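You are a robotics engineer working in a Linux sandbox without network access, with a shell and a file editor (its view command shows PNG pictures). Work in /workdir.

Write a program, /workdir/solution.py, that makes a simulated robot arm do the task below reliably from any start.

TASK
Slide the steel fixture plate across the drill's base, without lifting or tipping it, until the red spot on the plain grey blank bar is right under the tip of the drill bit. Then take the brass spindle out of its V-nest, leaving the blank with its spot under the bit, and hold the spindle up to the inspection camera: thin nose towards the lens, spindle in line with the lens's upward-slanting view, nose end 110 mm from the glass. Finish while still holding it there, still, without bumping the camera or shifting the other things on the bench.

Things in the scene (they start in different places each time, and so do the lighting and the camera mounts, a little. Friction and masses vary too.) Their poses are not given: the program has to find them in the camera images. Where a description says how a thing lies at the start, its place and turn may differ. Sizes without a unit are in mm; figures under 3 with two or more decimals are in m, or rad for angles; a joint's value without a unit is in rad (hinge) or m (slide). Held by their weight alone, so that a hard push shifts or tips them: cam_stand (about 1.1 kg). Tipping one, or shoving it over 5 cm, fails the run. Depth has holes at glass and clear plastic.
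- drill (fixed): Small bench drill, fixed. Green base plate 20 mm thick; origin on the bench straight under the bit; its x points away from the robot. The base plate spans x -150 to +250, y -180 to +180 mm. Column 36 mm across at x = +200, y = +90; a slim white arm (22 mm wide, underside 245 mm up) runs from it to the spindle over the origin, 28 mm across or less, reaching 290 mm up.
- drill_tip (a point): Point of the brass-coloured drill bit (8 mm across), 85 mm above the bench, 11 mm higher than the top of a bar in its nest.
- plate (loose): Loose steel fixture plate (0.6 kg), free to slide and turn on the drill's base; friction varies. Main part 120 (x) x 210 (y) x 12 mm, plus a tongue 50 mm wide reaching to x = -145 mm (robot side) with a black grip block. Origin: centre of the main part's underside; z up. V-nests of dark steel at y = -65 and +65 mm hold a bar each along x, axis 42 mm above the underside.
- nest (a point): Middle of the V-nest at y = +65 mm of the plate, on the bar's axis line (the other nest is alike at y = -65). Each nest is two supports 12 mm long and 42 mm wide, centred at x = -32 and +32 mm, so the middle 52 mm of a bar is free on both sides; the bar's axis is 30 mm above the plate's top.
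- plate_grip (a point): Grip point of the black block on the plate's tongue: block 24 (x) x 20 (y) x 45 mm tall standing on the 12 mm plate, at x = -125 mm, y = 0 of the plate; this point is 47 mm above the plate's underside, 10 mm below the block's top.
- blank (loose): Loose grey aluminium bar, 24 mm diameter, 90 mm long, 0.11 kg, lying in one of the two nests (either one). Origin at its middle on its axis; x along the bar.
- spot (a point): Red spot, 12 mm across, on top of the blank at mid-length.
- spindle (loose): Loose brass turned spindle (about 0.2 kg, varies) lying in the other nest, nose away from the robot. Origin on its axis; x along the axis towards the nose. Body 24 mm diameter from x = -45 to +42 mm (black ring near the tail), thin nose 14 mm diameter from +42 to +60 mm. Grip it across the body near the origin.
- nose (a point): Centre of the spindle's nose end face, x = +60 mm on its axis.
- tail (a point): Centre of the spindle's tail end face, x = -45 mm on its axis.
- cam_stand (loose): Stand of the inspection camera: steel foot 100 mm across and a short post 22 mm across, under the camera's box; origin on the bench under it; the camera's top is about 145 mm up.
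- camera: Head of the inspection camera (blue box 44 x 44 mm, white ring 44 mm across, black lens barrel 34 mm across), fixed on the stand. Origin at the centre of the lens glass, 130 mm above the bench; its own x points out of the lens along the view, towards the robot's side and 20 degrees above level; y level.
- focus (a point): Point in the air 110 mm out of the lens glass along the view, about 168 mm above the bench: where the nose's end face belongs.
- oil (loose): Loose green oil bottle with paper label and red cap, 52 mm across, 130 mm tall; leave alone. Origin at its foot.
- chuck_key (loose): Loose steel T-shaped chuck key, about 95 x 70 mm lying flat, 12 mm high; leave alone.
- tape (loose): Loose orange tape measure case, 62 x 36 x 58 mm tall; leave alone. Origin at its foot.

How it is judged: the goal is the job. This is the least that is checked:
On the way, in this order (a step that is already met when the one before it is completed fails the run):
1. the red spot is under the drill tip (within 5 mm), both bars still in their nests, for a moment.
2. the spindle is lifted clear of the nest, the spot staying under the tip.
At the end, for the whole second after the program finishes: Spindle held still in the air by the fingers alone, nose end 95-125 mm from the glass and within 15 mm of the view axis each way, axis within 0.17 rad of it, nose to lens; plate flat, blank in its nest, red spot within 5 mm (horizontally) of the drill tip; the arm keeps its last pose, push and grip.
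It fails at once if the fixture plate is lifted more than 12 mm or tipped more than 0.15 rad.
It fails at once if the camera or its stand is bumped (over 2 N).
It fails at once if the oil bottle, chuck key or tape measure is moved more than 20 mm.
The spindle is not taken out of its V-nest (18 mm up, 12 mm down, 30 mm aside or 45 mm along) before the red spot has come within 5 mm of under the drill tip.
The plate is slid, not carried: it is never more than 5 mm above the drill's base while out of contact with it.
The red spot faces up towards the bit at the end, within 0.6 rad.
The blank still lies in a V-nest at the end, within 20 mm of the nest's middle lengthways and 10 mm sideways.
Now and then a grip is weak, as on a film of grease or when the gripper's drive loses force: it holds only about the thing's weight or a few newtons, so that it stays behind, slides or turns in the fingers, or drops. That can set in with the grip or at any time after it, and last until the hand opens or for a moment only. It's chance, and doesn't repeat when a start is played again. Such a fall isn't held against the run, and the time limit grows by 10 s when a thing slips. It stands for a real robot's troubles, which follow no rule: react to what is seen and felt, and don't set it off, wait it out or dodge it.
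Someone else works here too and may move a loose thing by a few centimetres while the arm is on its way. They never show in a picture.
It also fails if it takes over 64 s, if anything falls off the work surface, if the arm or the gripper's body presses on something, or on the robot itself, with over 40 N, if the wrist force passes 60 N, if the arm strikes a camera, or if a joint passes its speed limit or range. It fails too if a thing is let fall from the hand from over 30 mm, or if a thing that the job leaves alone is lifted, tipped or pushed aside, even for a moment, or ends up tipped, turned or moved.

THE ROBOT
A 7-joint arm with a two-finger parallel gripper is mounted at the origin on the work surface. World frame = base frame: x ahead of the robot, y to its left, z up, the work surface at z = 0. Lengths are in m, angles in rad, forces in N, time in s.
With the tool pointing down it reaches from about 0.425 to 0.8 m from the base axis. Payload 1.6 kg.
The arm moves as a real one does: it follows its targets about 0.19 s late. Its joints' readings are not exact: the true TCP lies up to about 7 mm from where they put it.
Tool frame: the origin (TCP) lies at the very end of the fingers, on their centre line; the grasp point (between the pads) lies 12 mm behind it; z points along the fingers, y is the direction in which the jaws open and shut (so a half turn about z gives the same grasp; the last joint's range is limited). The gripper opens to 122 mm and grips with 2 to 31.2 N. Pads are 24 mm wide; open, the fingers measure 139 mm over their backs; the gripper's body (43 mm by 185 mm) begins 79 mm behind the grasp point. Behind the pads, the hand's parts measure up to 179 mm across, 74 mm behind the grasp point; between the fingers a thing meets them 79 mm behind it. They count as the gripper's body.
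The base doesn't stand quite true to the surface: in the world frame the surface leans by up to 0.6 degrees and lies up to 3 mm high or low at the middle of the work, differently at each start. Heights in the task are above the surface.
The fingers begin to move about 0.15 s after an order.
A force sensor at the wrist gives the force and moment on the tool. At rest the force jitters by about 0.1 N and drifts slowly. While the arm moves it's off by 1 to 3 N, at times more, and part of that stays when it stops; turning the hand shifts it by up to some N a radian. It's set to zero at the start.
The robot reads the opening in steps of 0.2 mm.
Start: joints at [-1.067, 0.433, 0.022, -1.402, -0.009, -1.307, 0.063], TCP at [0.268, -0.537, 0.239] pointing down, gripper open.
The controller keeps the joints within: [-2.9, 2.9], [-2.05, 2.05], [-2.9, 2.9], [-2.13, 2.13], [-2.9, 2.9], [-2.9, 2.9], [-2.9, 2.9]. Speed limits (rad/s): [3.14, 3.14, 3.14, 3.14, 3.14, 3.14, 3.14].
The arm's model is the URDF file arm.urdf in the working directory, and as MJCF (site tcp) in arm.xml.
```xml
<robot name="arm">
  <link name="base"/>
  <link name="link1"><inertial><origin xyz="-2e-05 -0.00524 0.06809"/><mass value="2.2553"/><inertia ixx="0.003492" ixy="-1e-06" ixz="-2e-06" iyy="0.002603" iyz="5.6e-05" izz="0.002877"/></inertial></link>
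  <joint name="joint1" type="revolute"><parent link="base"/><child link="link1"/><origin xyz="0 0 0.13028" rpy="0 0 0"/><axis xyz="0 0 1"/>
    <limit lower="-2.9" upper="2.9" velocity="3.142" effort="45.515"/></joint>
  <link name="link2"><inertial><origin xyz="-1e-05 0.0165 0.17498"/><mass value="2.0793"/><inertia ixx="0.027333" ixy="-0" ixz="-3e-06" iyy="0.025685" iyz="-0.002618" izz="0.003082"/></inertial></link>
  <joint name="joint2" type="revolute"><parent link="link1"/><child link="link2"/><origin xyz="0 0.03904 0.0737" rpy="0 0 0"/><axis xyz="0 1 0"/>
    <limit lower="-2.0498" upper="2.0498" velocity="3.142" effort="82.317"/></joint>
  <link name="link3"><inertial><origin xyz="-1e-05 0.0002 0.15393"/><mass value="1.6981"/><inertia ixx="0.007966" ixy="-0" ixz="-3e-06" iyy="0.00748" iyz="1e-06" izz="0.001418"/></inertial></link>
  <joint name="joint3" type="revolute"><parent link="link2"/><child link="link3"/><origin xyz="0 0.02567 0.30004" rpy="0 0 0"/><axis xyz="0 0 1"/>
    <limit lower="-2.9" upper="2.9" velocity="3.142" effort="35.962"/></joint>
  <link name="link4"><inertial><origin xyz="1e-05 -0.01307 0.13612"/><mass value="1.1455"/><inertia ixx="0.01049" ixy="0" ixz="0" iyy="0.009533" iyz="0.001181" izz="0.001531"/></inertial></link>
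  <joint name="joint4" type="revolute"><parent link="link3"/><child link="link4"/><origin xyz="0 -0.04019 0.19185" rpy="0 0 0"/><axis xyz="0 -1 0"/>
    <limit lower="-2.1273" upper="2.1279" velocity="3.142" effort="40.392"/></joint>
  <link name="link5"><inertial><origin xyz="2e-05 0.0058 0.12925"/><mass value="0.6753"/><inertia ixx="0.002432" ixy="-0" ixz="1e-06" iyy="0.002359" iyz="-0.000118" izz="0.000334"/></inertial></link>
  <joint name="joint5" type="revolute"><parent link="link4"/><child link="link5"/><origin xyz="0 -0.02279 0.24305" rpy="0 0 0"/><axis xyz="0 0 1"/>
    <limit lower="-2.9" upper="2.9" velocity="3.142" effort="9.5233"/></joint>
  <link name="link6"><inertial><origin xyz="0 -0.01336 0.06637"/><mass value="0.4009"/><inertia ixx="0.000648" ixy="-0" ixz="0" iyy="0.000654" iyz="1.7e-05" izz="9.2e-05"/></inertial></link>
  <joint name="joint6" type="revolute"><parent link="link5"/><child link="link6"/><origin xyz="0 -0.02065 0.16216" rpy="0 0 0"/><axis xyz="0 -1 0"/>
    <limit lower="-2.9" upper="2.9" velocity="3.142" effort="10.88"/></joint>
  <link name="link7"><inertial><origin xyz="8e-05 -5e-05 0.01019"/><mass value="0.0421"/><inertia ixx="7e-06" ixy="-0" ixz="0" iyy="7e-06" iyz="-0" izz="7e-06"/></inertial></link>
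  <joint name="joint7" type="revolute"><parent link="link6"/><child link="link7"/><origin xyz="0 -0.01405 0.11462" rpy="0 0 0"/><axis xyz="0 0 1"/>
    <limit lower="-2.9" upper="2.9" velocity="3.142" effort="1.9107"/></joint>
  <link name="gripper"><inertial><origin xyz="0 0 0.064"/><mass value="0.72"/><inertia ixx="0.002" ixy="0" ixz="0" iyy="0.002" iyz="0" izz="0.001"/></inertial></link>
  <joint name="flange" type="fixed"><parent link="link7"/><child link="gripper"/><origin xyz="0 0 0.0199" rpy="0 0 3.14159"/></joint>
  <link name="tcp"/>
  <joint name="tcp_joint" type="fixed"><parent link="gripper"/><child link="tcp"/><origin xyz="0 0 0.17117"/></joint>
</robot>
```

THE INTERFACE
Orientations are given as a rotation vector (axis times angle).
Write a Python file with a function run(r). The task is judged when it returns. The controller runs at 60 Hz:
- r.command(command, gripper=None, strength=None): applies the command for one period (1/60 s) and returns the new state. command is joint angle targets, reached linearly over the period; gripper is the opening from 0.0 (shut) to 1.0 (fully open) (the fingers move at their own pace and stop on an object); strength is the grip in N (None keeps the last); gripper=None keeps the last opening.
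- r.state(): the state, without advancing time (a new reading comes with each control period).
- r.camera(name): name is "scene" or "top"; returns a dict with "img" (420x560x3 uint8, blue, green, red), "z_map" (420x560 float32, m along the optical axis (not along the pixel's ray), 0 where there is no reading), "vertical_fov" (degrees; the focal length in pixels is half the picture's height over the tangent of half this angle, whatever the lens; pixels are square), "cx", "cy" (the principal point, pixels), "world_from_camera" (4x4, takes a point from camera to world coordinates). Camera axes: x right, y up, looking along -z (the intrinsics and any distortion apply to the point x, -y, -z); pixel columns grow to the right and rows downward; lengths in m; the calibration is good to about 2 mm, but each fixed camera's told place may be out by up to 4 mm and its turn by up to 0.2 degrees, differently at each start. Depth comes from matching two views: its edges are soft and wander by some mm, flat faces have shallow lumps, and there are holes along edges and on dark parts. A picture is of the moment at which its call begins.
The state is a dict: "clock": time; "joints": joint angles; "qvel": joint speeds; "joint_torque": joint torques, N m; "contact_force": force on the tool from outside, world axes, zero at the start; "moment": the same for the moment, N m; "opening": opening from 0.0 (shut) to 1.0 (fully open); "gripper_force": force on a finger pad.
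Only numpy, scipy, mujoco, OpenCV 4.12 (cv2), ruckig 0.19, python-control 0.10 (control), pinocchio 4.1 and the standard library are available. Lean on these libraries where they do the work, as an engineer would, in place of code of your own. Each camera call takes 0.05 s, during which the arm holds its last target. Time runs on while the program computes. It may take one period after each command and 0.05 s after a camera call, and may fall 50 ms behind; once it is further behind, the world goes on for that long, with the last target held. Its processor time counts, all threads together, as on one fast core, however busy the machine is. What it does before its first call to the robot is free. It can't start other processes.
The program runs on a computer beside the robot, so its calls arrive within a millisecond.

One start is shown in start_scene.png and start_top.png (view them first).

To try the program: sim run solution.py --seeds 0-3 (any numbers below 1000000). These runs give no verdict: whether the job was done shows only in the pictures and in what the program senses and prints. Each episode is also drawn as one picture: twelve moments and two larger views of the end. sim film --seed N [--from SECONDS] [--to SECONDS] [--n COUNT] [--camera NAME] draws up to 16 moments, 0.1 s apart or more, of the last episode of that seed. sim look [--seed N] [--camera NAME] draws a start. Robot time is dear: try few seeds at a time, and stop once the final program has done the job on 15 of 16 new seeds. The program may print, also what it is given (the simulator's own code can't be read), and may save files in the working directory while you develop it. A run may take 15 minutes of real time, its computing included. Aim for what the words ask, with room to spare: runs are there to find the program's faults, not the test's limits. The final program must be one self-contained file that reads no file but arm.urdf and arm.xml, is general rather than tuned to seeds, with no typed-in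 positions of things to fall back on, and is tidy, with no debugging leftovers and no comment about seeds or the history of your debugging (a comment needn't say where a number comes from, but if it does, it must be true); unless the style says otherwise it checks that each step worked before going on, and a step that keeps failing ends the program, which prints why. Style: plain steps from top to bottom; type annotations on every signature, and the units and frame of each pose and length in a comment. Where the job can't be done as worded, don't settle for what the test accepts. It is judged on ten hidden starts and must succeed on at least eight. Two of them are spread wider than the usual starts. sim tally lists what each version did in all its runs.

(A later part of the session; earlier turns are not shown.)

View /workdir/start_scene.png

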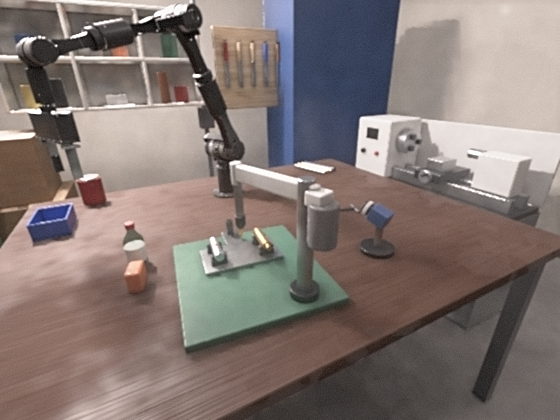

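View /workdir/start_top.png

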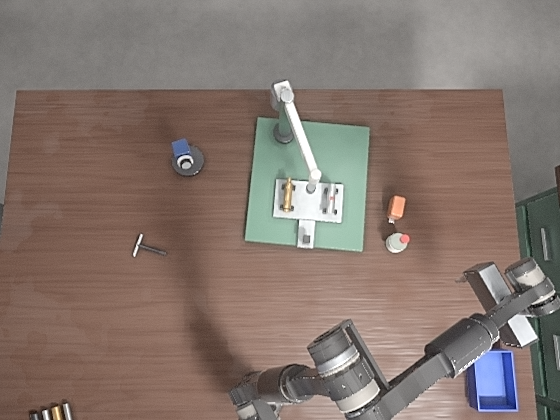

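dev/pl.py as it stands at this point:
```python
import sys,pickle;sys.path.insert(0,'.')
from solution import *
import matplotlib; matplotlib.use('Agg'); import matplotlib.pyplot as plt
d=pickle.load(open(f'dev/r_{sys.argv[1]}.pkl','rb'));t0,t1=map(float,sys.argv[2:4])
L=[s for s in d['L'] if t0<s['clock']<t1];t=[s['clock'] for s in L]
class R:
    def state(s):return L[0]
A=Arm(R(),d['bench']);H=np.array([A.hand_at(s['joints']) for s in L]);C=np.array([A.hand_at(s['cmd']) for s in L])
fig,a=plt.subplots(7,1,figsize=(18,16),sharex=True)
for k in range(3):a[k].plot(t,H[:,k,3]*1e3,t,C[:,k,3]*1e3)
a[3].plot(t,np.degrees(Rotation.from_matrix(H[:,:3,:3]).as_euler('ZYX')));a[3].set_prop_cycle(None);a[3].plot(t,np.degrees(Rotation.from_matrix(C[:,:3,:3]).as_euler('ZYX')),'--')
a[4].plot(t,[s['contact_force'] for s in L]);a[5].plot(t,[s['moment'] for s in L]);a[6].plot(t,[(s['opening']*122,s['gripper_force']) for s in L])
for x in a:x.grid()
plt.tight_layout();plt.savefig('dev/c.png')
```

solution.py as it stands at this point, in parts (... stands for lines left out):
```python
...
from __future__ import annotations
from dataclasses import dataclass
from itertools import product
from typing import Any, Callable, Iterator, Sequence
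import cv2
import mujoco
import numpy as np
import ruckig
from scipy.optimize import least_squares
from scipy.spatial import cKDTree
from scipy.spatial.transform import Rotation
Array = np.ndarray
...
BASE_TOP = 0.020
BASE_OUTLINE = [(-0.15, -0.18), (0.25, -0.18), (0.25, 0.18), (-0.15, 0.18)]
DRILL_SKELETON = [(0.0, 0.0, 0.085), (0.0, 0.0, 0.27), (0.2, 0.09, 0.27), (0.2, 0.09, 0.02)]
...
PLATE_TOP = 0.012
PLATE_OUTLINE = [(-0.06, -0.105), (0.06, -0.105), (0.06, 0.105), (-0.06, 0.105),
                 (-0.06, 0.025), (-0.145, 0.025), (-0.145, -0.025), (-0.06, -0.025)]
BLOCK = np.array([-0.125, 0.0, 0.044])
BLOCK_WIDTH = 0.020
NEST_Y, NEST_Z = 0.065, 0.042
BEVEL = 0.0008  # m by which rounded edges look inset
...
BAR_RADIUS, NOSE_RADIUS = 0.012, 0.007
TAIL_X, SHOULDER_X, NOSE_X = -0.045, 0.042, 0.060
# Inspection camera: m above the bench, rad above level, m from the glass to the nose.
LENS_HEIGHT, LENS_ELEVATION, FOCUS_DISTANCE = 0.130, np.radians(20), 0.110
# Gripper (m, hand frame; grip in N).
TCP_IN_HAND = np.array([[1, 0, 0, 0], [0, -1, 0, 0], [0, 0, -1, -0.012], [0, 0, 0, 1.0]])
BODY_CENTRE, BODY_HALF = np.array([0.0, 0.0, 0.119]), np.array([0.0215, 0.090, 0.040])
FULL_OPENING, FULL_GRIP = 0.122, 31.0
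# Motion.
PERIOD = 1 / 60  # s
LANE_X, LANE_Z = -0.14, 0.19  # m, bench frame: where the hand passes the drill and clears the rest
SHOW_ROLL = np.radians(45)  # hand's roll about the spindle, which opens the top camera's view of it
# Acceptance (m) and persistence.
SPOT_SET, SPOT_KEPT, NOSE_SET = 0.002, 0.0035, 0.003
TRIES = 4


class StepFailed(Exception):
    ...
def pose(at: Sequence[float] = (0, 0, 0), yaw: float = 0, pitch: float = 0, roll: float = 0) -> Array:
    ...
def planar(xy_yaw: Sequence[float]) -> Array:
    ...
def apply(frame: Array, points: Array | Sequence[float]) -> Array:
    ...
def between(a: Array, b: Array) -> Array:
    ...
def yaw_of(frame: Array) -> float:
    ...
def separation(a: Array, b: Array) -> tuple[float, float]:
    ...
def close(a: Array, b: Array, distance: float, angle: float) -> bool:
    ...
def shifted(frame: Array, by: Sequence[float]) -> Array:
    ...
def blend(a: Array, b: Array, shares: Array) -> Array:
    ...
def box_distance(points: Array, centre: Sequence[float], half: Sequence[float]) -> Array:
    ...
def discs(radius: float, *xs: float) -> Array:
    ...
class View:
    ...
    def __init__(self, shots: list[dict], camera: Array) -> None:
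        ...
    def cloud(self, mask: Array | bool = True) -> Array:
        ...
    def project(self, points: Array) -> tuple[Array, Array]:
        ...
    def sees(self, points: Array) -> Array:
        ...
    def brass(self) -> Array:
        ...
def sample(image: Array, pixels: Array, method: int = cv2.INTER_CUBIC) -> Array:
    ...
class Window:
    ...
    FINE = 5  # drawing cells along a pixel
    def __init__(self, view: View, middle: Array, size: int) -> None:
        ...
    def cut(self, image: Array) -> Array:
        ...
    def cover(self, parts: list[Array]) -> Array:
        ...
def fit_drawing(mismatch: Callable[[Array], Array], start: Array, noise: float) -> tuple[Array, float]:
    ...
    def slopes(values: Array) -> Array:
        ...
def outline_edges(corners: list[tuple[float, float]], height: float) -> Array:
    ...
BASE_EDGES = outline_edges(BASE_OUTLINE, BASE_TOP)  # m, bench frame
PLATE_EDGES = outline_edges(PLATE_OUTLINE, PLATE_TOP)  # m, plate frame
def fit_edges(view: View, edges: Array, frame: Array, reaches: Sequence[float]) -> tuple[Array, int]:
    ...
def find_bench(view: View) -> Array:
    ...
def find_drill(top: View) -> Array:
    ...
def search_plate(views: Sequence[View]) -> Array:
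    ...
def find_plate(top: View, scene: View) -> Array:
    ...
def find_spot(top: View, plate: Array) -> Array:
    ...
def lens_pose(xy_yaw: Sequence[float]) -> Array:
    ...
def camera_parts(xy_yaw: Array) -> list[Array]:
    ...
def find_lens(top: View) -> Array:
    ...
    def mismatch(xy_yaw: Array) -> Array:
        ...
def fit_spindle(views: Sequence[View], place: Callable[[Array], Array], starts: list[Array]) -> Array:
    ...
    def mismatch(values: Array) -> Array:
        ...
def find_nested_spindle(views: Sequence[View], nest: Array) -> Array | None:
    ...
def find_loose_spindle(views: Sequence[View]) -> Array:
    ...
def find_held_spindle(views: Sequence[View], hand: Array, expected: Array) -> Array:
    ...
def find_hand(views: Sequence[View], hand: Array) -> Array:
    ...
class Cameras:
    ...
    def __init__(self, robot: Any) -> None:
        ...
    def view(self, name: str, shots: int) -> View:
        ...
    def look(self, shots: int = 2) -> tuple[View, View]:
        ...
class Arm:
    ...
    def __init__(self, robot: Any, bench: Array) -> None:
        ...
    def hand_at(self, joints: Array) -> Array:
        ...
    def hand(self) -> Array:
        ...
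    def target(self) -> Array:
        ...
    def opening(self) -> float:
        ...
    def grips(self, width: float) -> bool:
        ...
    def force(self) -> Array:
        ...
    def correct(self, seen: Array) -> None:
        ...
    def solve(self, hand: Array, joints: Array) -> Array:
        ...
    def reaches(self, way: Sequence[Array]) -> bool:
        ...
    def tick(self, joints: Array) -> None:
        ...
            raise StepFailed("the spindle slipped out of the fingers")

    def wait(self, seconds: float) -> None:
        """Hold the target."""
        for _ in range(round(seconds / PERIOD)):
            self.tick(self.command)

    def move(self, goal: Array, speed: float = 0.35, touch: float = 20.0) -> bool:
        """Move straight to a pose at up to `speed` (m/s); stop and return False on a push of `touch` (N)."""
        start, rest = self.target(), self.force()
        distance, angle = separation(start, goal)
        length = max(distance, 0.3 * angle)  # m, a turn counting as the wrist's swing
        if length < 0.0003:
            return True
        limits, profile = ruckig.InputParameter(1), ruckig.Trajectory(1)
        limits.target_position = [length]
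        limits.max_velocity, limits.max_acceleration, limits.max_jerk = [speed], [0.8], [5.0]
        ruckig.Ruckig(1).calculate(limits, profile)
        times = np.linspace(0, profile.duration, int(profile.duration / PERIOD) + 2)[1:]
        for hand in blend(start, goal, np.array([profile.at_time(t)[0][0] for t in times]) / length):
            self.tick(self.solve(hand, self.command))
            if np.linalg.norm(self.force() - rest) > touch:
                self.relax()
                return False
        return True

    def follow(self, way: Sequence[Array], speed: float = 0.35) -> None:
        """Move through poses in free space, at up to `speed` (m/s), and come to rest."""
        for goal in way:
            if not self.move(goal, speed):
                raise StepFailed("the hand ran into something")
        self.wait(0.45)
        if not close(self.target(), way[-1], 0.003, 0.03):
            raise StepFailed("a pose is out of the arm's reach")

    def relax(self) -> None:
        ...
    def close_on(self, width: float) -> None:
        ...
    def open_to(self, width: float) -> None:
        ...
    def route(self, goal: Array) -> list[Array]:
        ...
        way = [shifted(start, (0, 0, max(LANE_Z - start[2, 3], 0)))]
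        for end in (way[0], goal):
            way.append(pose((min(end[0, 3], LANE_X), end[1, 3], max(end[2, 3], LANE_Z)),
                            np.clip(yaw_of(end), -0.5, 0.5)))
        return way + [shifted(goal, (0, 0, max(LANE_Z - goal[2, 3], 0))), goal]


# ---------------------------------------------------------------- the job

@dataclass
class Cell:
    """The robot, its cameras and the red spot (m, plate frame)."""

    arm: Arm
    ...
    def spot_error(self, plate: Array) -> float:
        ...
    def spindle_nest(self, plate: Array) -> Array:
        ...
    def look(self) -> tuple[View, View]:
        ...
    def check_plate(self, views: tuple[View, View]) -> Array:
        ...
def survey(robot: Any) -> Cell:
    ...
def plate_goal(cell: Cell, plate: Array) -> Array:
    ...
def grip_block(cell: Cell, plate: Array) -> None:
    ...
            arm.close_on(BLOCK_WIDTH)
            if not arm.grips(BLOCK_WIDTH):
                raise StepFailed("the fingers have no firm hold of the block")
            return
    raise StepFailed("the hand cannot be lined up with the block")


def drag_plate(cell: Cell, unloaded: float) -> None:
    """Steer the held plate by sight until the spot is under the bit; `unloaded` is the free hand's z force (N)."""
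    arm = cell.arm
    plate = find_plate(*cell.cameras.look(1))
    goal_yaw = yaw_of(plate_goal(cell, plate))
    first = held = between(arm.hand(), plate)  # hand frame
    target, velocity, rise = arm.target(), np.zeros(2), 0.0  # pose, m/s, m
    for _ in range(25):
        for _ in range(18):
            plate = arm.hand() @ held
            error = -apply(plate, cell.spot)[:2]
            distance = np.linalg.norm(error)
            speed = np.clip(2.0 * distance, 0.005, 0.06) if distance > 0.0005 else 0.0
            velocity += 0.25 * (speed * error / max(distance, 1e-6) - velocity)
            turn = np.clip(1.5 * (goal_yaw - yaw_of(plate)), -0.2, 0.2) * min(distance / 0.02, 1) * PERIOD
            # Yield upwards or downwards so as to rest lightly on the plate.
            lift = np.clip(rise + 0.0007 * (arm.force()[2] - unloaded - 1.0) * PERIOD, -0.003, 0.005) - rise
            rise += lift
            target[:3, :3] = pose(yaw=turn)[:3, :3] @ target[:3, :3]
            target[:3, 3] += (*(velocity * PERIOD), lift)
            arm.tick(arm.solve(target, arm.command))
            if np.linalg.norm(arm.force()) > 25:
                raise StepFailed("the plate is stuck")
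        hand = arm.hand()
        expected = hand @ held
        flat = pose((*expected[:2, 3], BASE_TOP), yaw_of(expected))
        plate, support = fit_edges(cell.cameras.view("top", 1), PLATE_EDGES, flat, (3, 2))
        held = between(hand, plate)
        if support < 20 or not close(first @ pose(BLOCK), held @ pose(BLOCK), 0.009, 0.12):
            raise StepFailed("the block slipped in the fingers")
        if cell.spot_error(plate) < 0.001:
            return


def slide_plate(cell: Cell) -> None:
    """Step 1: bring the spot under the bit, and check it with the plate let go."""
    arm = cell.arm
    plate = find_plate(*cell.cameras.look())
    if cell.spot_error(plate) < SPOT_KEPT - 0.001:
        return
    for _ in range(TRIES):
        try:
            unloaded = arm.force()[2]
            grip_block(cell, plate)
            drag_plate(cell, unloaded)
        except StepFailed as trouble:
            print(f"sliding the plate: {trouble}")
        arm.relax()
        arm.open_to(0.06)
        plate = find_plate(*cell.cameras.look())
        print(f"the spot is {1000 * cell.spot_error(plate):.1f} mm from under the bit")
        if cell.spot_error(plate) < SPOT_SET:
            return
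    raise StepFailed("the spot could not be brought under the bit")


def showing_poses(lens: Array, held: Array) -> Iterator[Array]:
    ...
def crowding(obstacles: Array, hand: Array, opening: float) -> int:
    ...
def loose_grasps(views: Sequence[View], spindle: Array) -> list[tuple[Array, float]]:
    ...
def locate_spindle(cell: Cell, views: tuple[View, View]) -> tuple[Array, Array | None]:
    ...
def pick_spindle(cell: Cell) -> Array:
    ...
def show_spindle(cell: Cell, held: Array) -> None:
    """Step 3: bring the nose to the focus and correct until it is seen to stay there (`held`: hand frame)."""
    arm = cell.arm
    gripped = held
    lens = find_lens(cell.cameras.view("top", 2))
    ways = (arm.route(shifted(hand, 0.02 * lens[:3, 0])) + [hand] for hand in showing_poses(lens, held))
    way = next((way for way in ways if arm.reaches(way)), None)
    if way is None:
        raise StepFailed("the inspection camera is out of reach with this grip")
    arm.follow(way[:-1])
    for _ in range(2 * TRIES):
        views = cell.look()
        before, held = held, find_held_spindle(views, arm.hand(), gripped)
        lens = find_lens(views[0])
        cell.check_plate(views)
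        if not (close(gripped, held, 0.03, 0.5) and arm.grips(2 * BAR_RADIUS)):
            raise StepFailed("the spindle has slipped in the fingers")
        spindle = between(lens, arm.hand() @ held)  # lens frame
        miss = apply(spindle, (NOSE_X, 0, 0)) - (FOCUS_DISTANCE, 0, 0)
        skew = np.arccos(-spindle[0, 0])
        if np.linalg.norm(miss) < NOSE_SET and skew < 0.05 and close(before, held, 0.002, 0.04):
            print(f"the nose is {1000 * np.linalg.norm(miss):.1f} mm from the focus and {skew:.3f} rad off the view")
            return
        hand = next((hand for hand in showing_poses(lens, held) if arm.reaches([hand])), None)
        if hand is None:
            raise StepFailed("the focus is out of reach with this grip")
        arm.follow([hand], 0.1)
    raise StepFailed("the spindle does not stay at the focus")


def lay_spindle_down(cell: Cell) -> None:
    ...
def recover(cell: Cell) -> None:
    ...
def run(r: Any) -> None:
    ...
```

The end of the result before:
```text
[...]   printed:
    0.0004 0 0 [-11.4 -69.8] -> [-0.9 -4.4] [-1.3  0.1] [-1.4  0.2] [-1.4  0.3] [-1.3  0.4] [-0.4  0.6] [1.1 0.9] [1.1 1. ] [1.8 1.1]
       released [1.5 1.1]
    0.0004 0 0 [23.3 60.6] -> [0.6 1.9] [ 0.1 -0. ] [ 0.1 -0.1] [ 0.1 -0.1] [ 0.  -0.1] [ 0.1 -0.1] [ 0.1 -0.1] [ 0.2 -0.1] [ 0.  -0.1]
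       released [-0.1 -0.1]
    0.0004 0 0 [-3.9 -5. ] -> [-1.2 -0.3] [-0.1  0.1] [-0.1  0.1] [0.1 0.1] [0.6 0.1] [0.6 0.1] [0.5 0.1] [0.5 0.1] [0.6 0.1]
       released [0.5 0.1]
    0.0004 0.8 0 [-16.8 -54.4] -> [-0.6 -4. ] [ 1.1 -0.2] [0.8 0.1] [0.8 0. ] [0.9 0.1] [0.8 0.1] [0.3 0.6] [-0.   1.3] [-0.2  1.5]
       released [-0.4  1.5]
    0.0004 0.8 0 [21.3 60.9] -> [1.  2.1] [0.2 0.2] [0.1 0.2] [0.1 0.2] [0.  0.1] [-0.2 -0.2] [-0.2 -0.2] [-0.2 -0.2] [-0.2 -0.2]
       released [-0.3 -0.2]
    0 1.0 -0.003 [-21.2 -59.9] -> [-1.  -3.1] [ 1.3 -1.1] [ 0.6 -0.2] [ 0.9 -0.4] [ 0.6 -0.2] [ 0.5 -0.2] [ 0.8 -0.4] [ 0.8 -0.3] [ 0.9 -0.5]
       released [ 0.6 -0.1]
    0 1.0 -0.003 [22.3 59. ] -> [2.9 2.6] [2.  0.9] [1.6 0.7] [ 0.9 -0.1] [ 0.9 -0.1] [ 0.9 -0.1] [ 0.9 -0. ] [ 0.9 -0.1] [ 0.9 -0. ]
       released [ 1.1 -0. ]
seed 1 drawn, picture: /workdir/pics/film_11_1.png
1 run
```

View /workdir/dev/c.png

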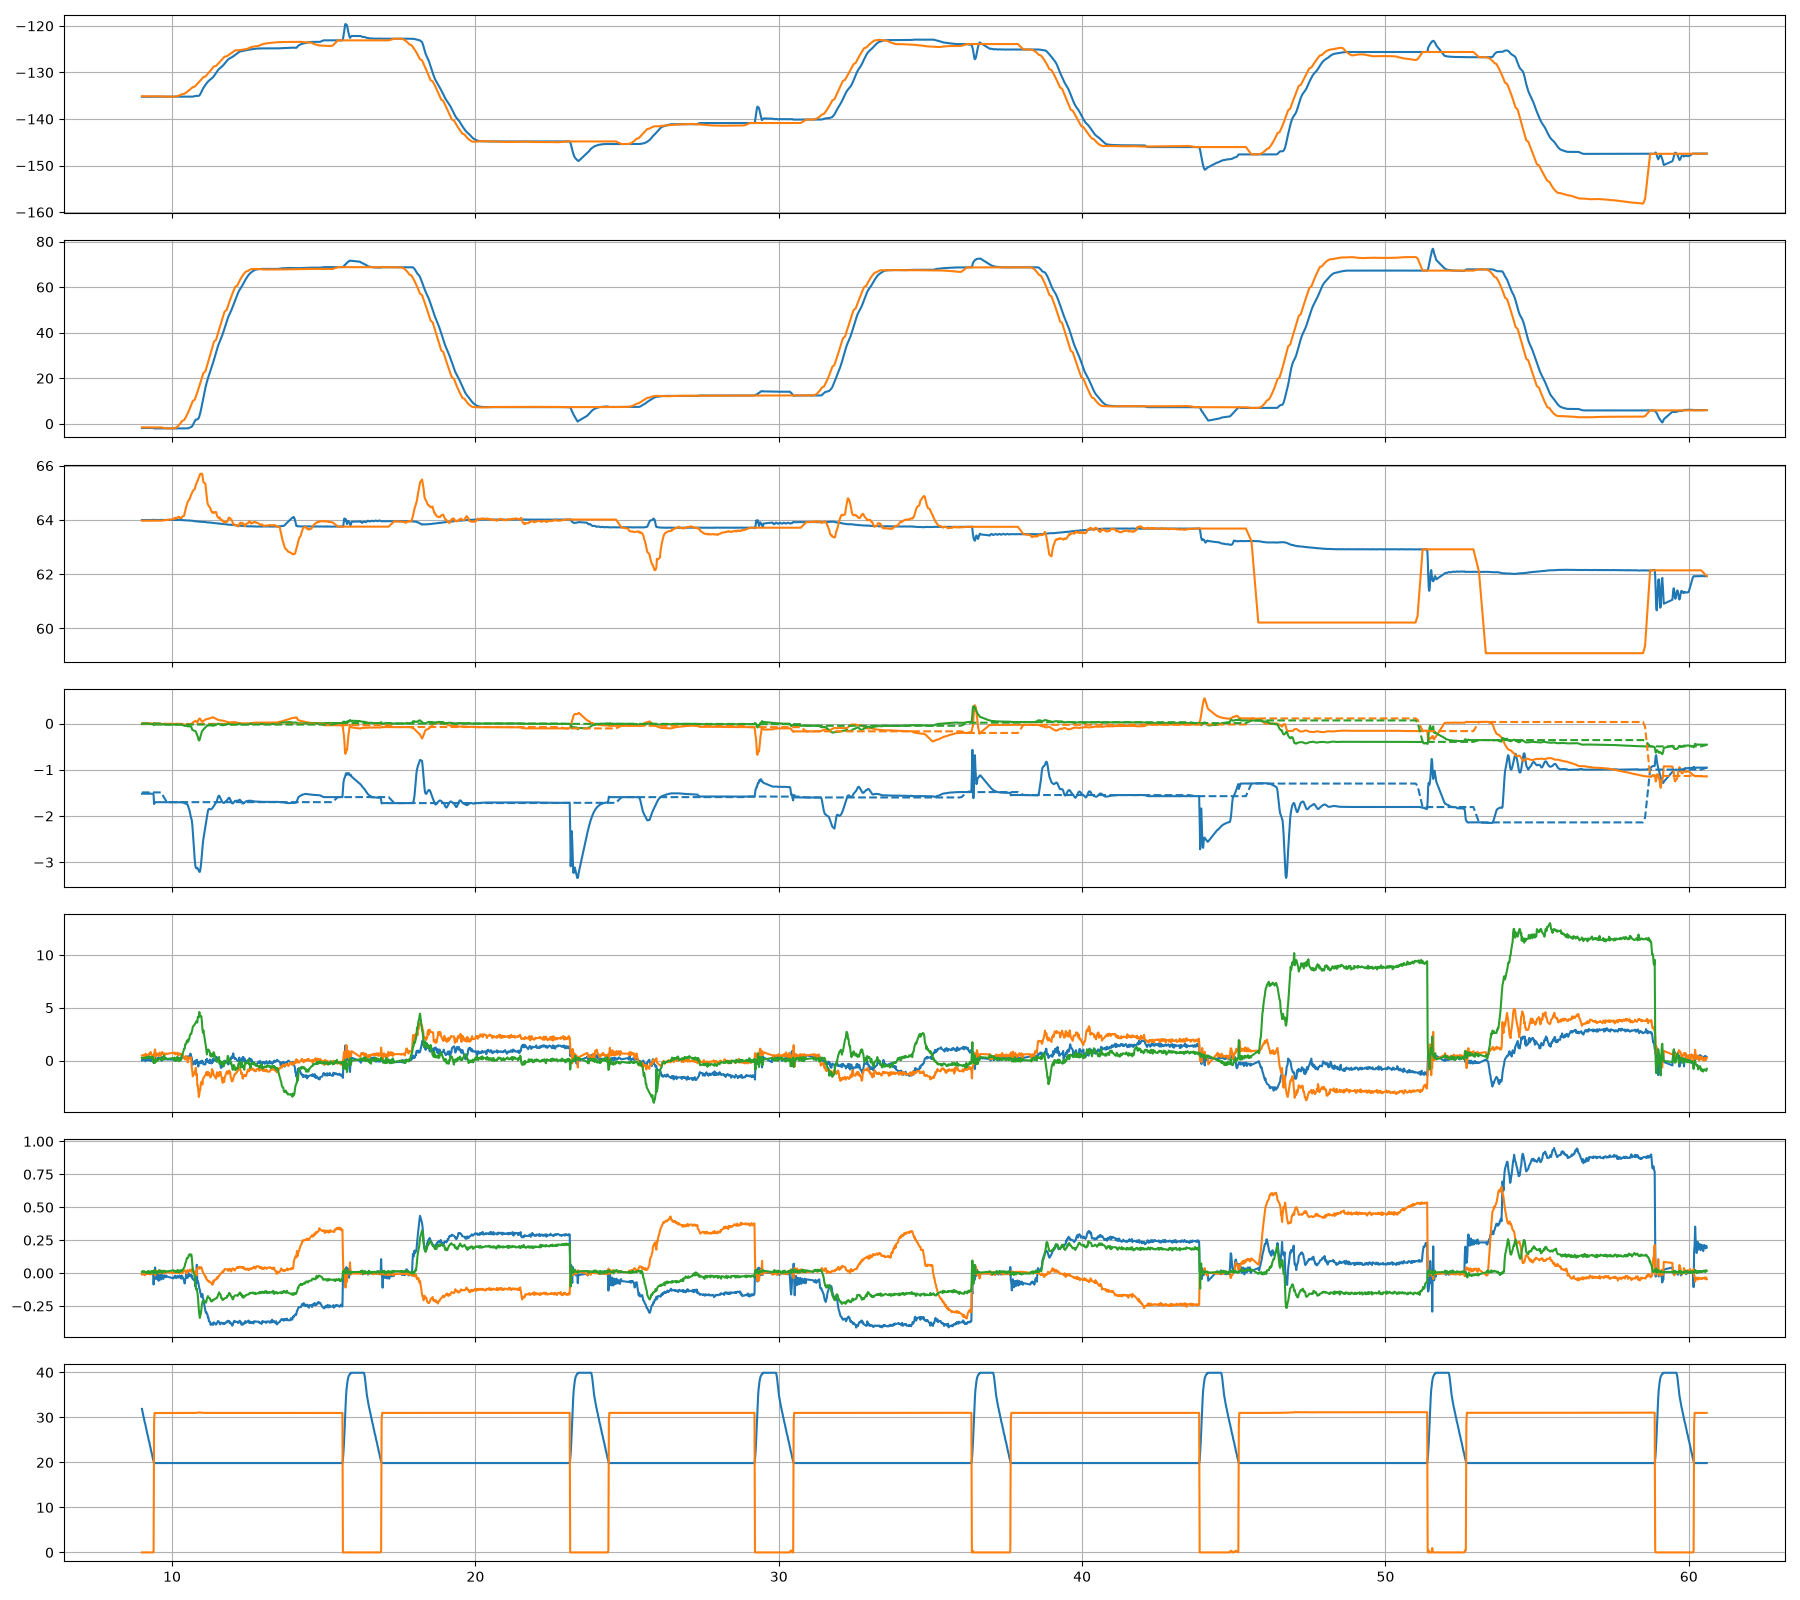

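```bash
cd /workdir; python - <<'E'
s=open('solution.py').read()
a=s.index('def drag_plate');b=s.index('def slide_plate')
s=s[:a]+'''def drag_plate(cell: Cell, unloaded: float) -> None:
    """Steer the held plate by sight until the spot is under the bit; `unloaded` is the free hand's z force (N)."""
    arm = cell.arm
    start = find_plate(*cell.cameras.look(1))
    goal = plate_goal(cell, start)
    first = held = smooth = between(arm.hand(), start)  # the plate in the hand frame
    distance, angle = separation(start, goal)
    ticks = int((0.7 + max(distance / 0.045, angle / 0.15)) / PERIOD)
    time = np.minimum(np.arange(ticks + int(2.5 / PERIOD)) / ticks, 1)
    path = blend(start, goal, time ** 2 * (3 - 2 * time))
    lead, press = np.zeros(3), 0.0  # m that the target leads by against friction; N on the plate
    for tick, plate in enumerate(path):
        due = path[max(tick - ARM_LAG_TICKS, 0)]
        lead[:2] += 0.8 * PERIOD * (apply(due, cell.spot) - apply(arm.hand() @ held, cell.spot))[:2]
        press += 0.3 * (arm.force()[2] - unloaded - press)
        lead[2] = np.clip(0.0004 * press, -0.003, 0.004)  # yields, so as neither to lift nor to press
        smooth = blend(smooth, held, np.array([0.08]))[0]
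        level = pose((*smooth[:3, 3],)) @ np.block([[smooth[:3, :3], np.zeros((3, 1))], [np.zeros(3), 1]])
        arm.tick(arm.solve(shifted(plate @ np.linalg.inv(level), lead), arm.command))
        if np.linalg.norm(arm.force()) > 25:
            raise StepFailed("the plate is stuck")
        if tick % 18 < 17:
            continue
        hand = arm.hand()
        seen, support = fit_edges(cell.cameras.view("top", 1), PLATE_EDGES, hand @ held, (3, 2))
        held = between(hand, seen)
        if support < 20 or not close(first @ pose(BLOCK), held @ pose(BLOCK), 0.009, 0.12):
            raise StepFailed("the block slipped in the fingers")
        if tick > ticks + ARM_LAG_TICKS and cell.spot_error(seen) < 0.0012:
            return


'''.replace('''        level = pose((*smooth[:3, 3],)) @ np.block([[smooth[:3, :3], np.zeros((3, 1))], [np.zeros(3), 1]])
''','').replace('inv(level)','inv(smooth)')+s[b:]
s=s.replace("PERIOD = 1 / 60  # s\n","PERIOD = 1 / 60  # s\nARM_LAG_TICKS = 11  # periods by which the arm follows its target\n")
s=s.replace("speed: float = 0.35, touch","speed: float = 0.3, touch").replace("way: Sequence[Array], speed: float = 0.35)","way: Sequence[Array], speed: float = 0.5)")
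s=s.replace("        limits.max_velocity, limits.max_acceleration, limits.max_jerk = [speed], [0.8], [5.0]\n","        limits.max_velocity, limits.max_acceleration, limits.max_jerk = [speed], [0.4 + 2 * speed], [10.0]\n")
a=s.index('    def route');b=s.index('# ---------------------------------------------------------------- the job')
s=s[:a]+'''    def route(self, goal: Array, start: Array | None = None) -> list[Array]:
        """Poses that lead to a goal, from the target unless a start is given: up, round the drill, and down."""
        ends = [shifted(end, (0, 0, max(LANE_Z - end[2, 3], 0))) for end in (self.target() if start is None else start, goal)]
        lane = [pose((LANE_X, end[1, 3], end[2, 3]), np.clip(yaw_of(end), -0.3, 0.3))
                for end in ends if end[0, 3] > LANE_X + 0.05 or (abs(end[1, 3]) < 0.2 and abs(yaw_of(end)) > 0.5)]
        return [ends[0], *lane, ends[1], goal]


'''+s[b:]
s=s.replace("    arm.follow(way[:-1])\n","    arm.follow(way[:-1], 0.3)\n")
open('solution.py','w').write(s)
E
cat solution.py dev/wrap.txt > dev/w.py; sim run dev/w.py --seeds 0,3
```

```text
seed 0: ran (47.38 s, 4.02 s of it while the program computed)
  peaks (forces smoothed over 0.04 s; joint_speed as a share of its limit): {'wrist_N': 6.6, 'joint_speed': 0.35}
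  printed:
    [0.0-1.0] survey (array([613.1, -31.7,   8.1,   8.6,  -0.1,   0.4]), array([  0.3, -65. ,  54. ]))
    [1.3-7.9] grip_block 
    [7.9-10.6] drag_plate 
    the spot is 1.3 mm from under the bit
    handling the spindle: the fingers have no firm hold of the spindle
    [22.1-22.2] find_loose_spindle [-10.8 130.5  60.7   2.7   0.    0. ]
    [18.3-22.2] recover 
    handling the spindle: the fingers have no firm hold of the spindle
    [32.8-32.9] find_loose_spindle [-10.6 130.4  61.    2.8   0.    0. ]
    [29.0-32.9] recover 
    [33.1-40.4] pick_spindle 
    [44.0-44.1] find_held_spindle [-1.1 -0.   3.1  0.  16.6  0. ]
    [45.4-45.6] find_held_spindle [-1.6  0.   1.9  0.  16.1 -0. ]
    the nose is 1.2 mm from the focus and 0.011 rad off the view
    [40.4-45.8] show_spindle ('spot', 0.2, array([ 0.9,  0.6,  0.1, -1.5, -0.6, -1.5,  0.6]), 'offset', array([ 8. , -5.7,  7.4]))
    done
    tag 6130
seed 3: ran (28.41 s, 3.08 s of it while the program computed)
  peaks (forces smoothed over 0.04 s; joint_speed as a share of its limit): {'wrist_N': 5.77, 'joint_speed': 0.32}; upsets: ['cam_stand was moved 25 mm at 22.9 s']
  printed:
    [0.0-1.0] survey (array([ 620.3, -164.6,    1.2,    1.9,   -0.6,    0. ]), array([ 0.1, 65. , 54. ]))
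    [1.3-7.7] grip_block 
    [7.7-10.7] drag_plate 
    the spot is 0.3 mm from under the bit
    [11.6-19.1] pick_spindle 
    [23.7-23.8] find_held_spindle [-1.5 -0.   2.1 -0.  16.2 -0. ]
    [25.3-25.4] find_held_spindle [-0.9  0.   2.1  0.  16.6  0. ]
    [26.5-26.6] find_held_spindle [-0.7  0.   1.8 -0.  16.1 -0. ]
    the nose is 2.1 mm from the focus and 0.005 rad off the view
    [19.1-26.9] show_spindle ('spot', 0.2, array([ 0.9,  0.5,  0.1, -1.7, -0.7, -1.4,  0.6]), 'offset', array([ 5.5, -5.7,  4.5]))
    done
    tag 6202
seed 0 drawn, picture: /workdir/pics/film_13_0.png
seed 3 drawn, picture: /workdir/pics/film_13_3.png
2 run
```

```bash
cd /workdir; python dev/pl.py 6130 14 42
```

View /workdir/dev/c.png

View /workdir/pics/film_13_3.png

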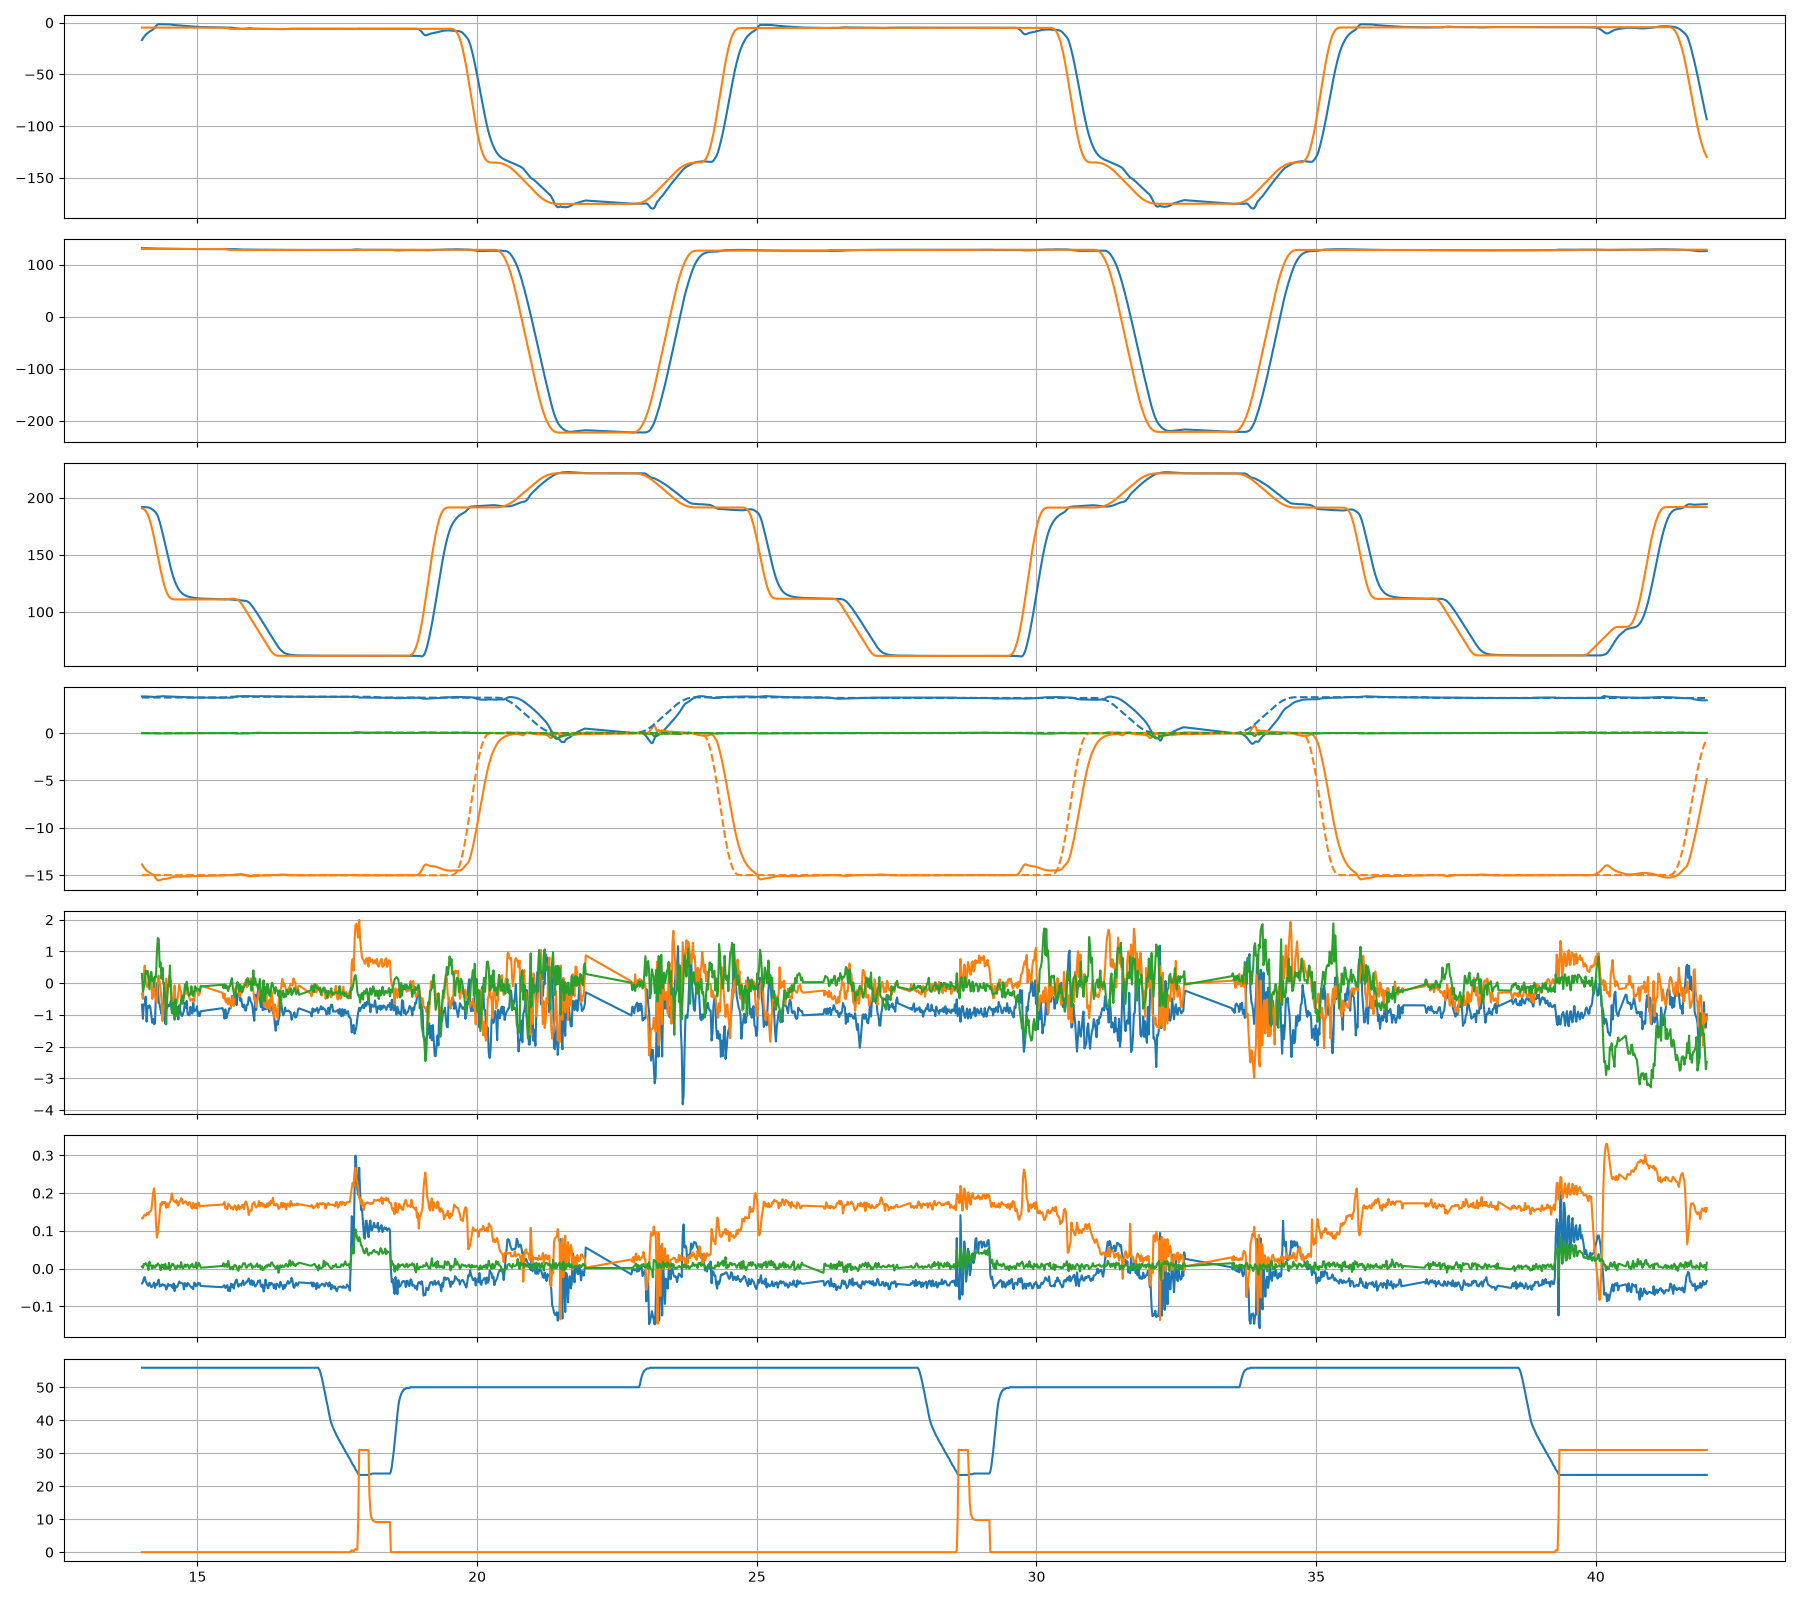

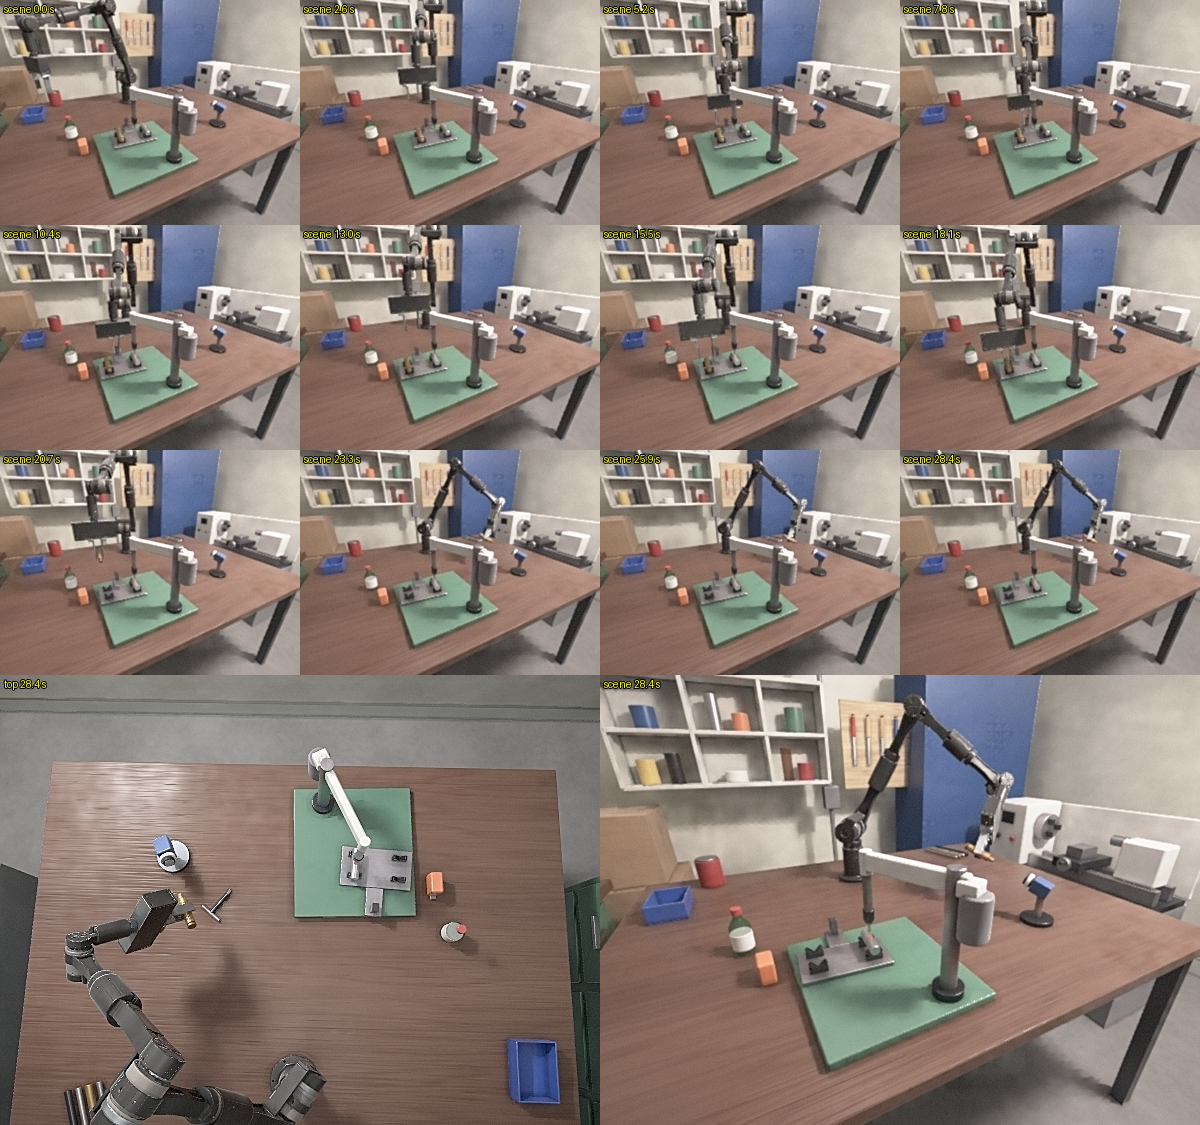

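```bash
cd /workdir; cat > dev/ov.py <<'E'
import sys,pickle;sys.path.insert(0,'.')
import solution as S
from solution import *
import matplotlib; matplotlib.use('Agg'); import matplotlib.pyplot as plt
items=[]
for tag in sys.argv[1:]:
    d=pickle.load(open(f'dev/r_{tag}.pkl','rb'));items+=[(d,p) for p in d['pics']]
items=items[-8:] if len(items)>8 else items
fig,A=plt.subplots(4,len(items),figsize=(2.8*len(items),11),squeeze=False)
costs=[];fd=S.fit_drawing
def spy(*a):o=fd(*a);costs.append(round(o[1],1));return o
S.fit_drawing=spy
for k,(d,(n,last,st,o,a)) in enumerate(items):
    vs=[View([last[c]],d['poses'][c]) for c in('top','scene')];T=a[0]@o if 'held' in n else o
    costs.clear()
    for F in(T,T@pose((.008,0,0),np.pi)):
        try:fit_spindle(vs,(lambda v:F@pose((v[0],0,v[1]),pitch=v[2])) if 'held' in n else (lambda v:F@planar(v)),[np.zeros(3)])
        except StepFailed:pass
    print(n,costs)
    for j,v in enumerate(vs):
        for ax,im in zip(A[2*j:,k],(v.bgr[...,::-1]/255,v.brass())):
            ax.imshow(im)
            for P in(discs(.012,-.045,.042),discs(.007,.042,.06)):
                h=cv2.convexHull(np.float32(v.project(apply(T,P))[0]))[:,0];ax.plot(*np.r_[h,h[:1]].T,'r',lw=.7)
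            u,w=v.project(T[:3,3])[0];ax.set_xlim(u-32,u+32);ax.set_ylim(w+32,w-32);ax.axis('off')
plt.tight_layout();plt.savefig('dev/a.png',dpi=90)
E
python dev/ov.py 6130 6202
```

View /workdir/dev/a.png

```text
find_loose_spindle [34.9, 40.0]
find_loose_spindle [33.6, 38.3]
find_held_spindle [67.6, 69.8]
find_held_spindle [59.6, 62.1]
find_held_spindle [68.0, 70.2]
find_held_spindle [67.9, 69.4]
find_held_spindle [64.1, 65.6]
```

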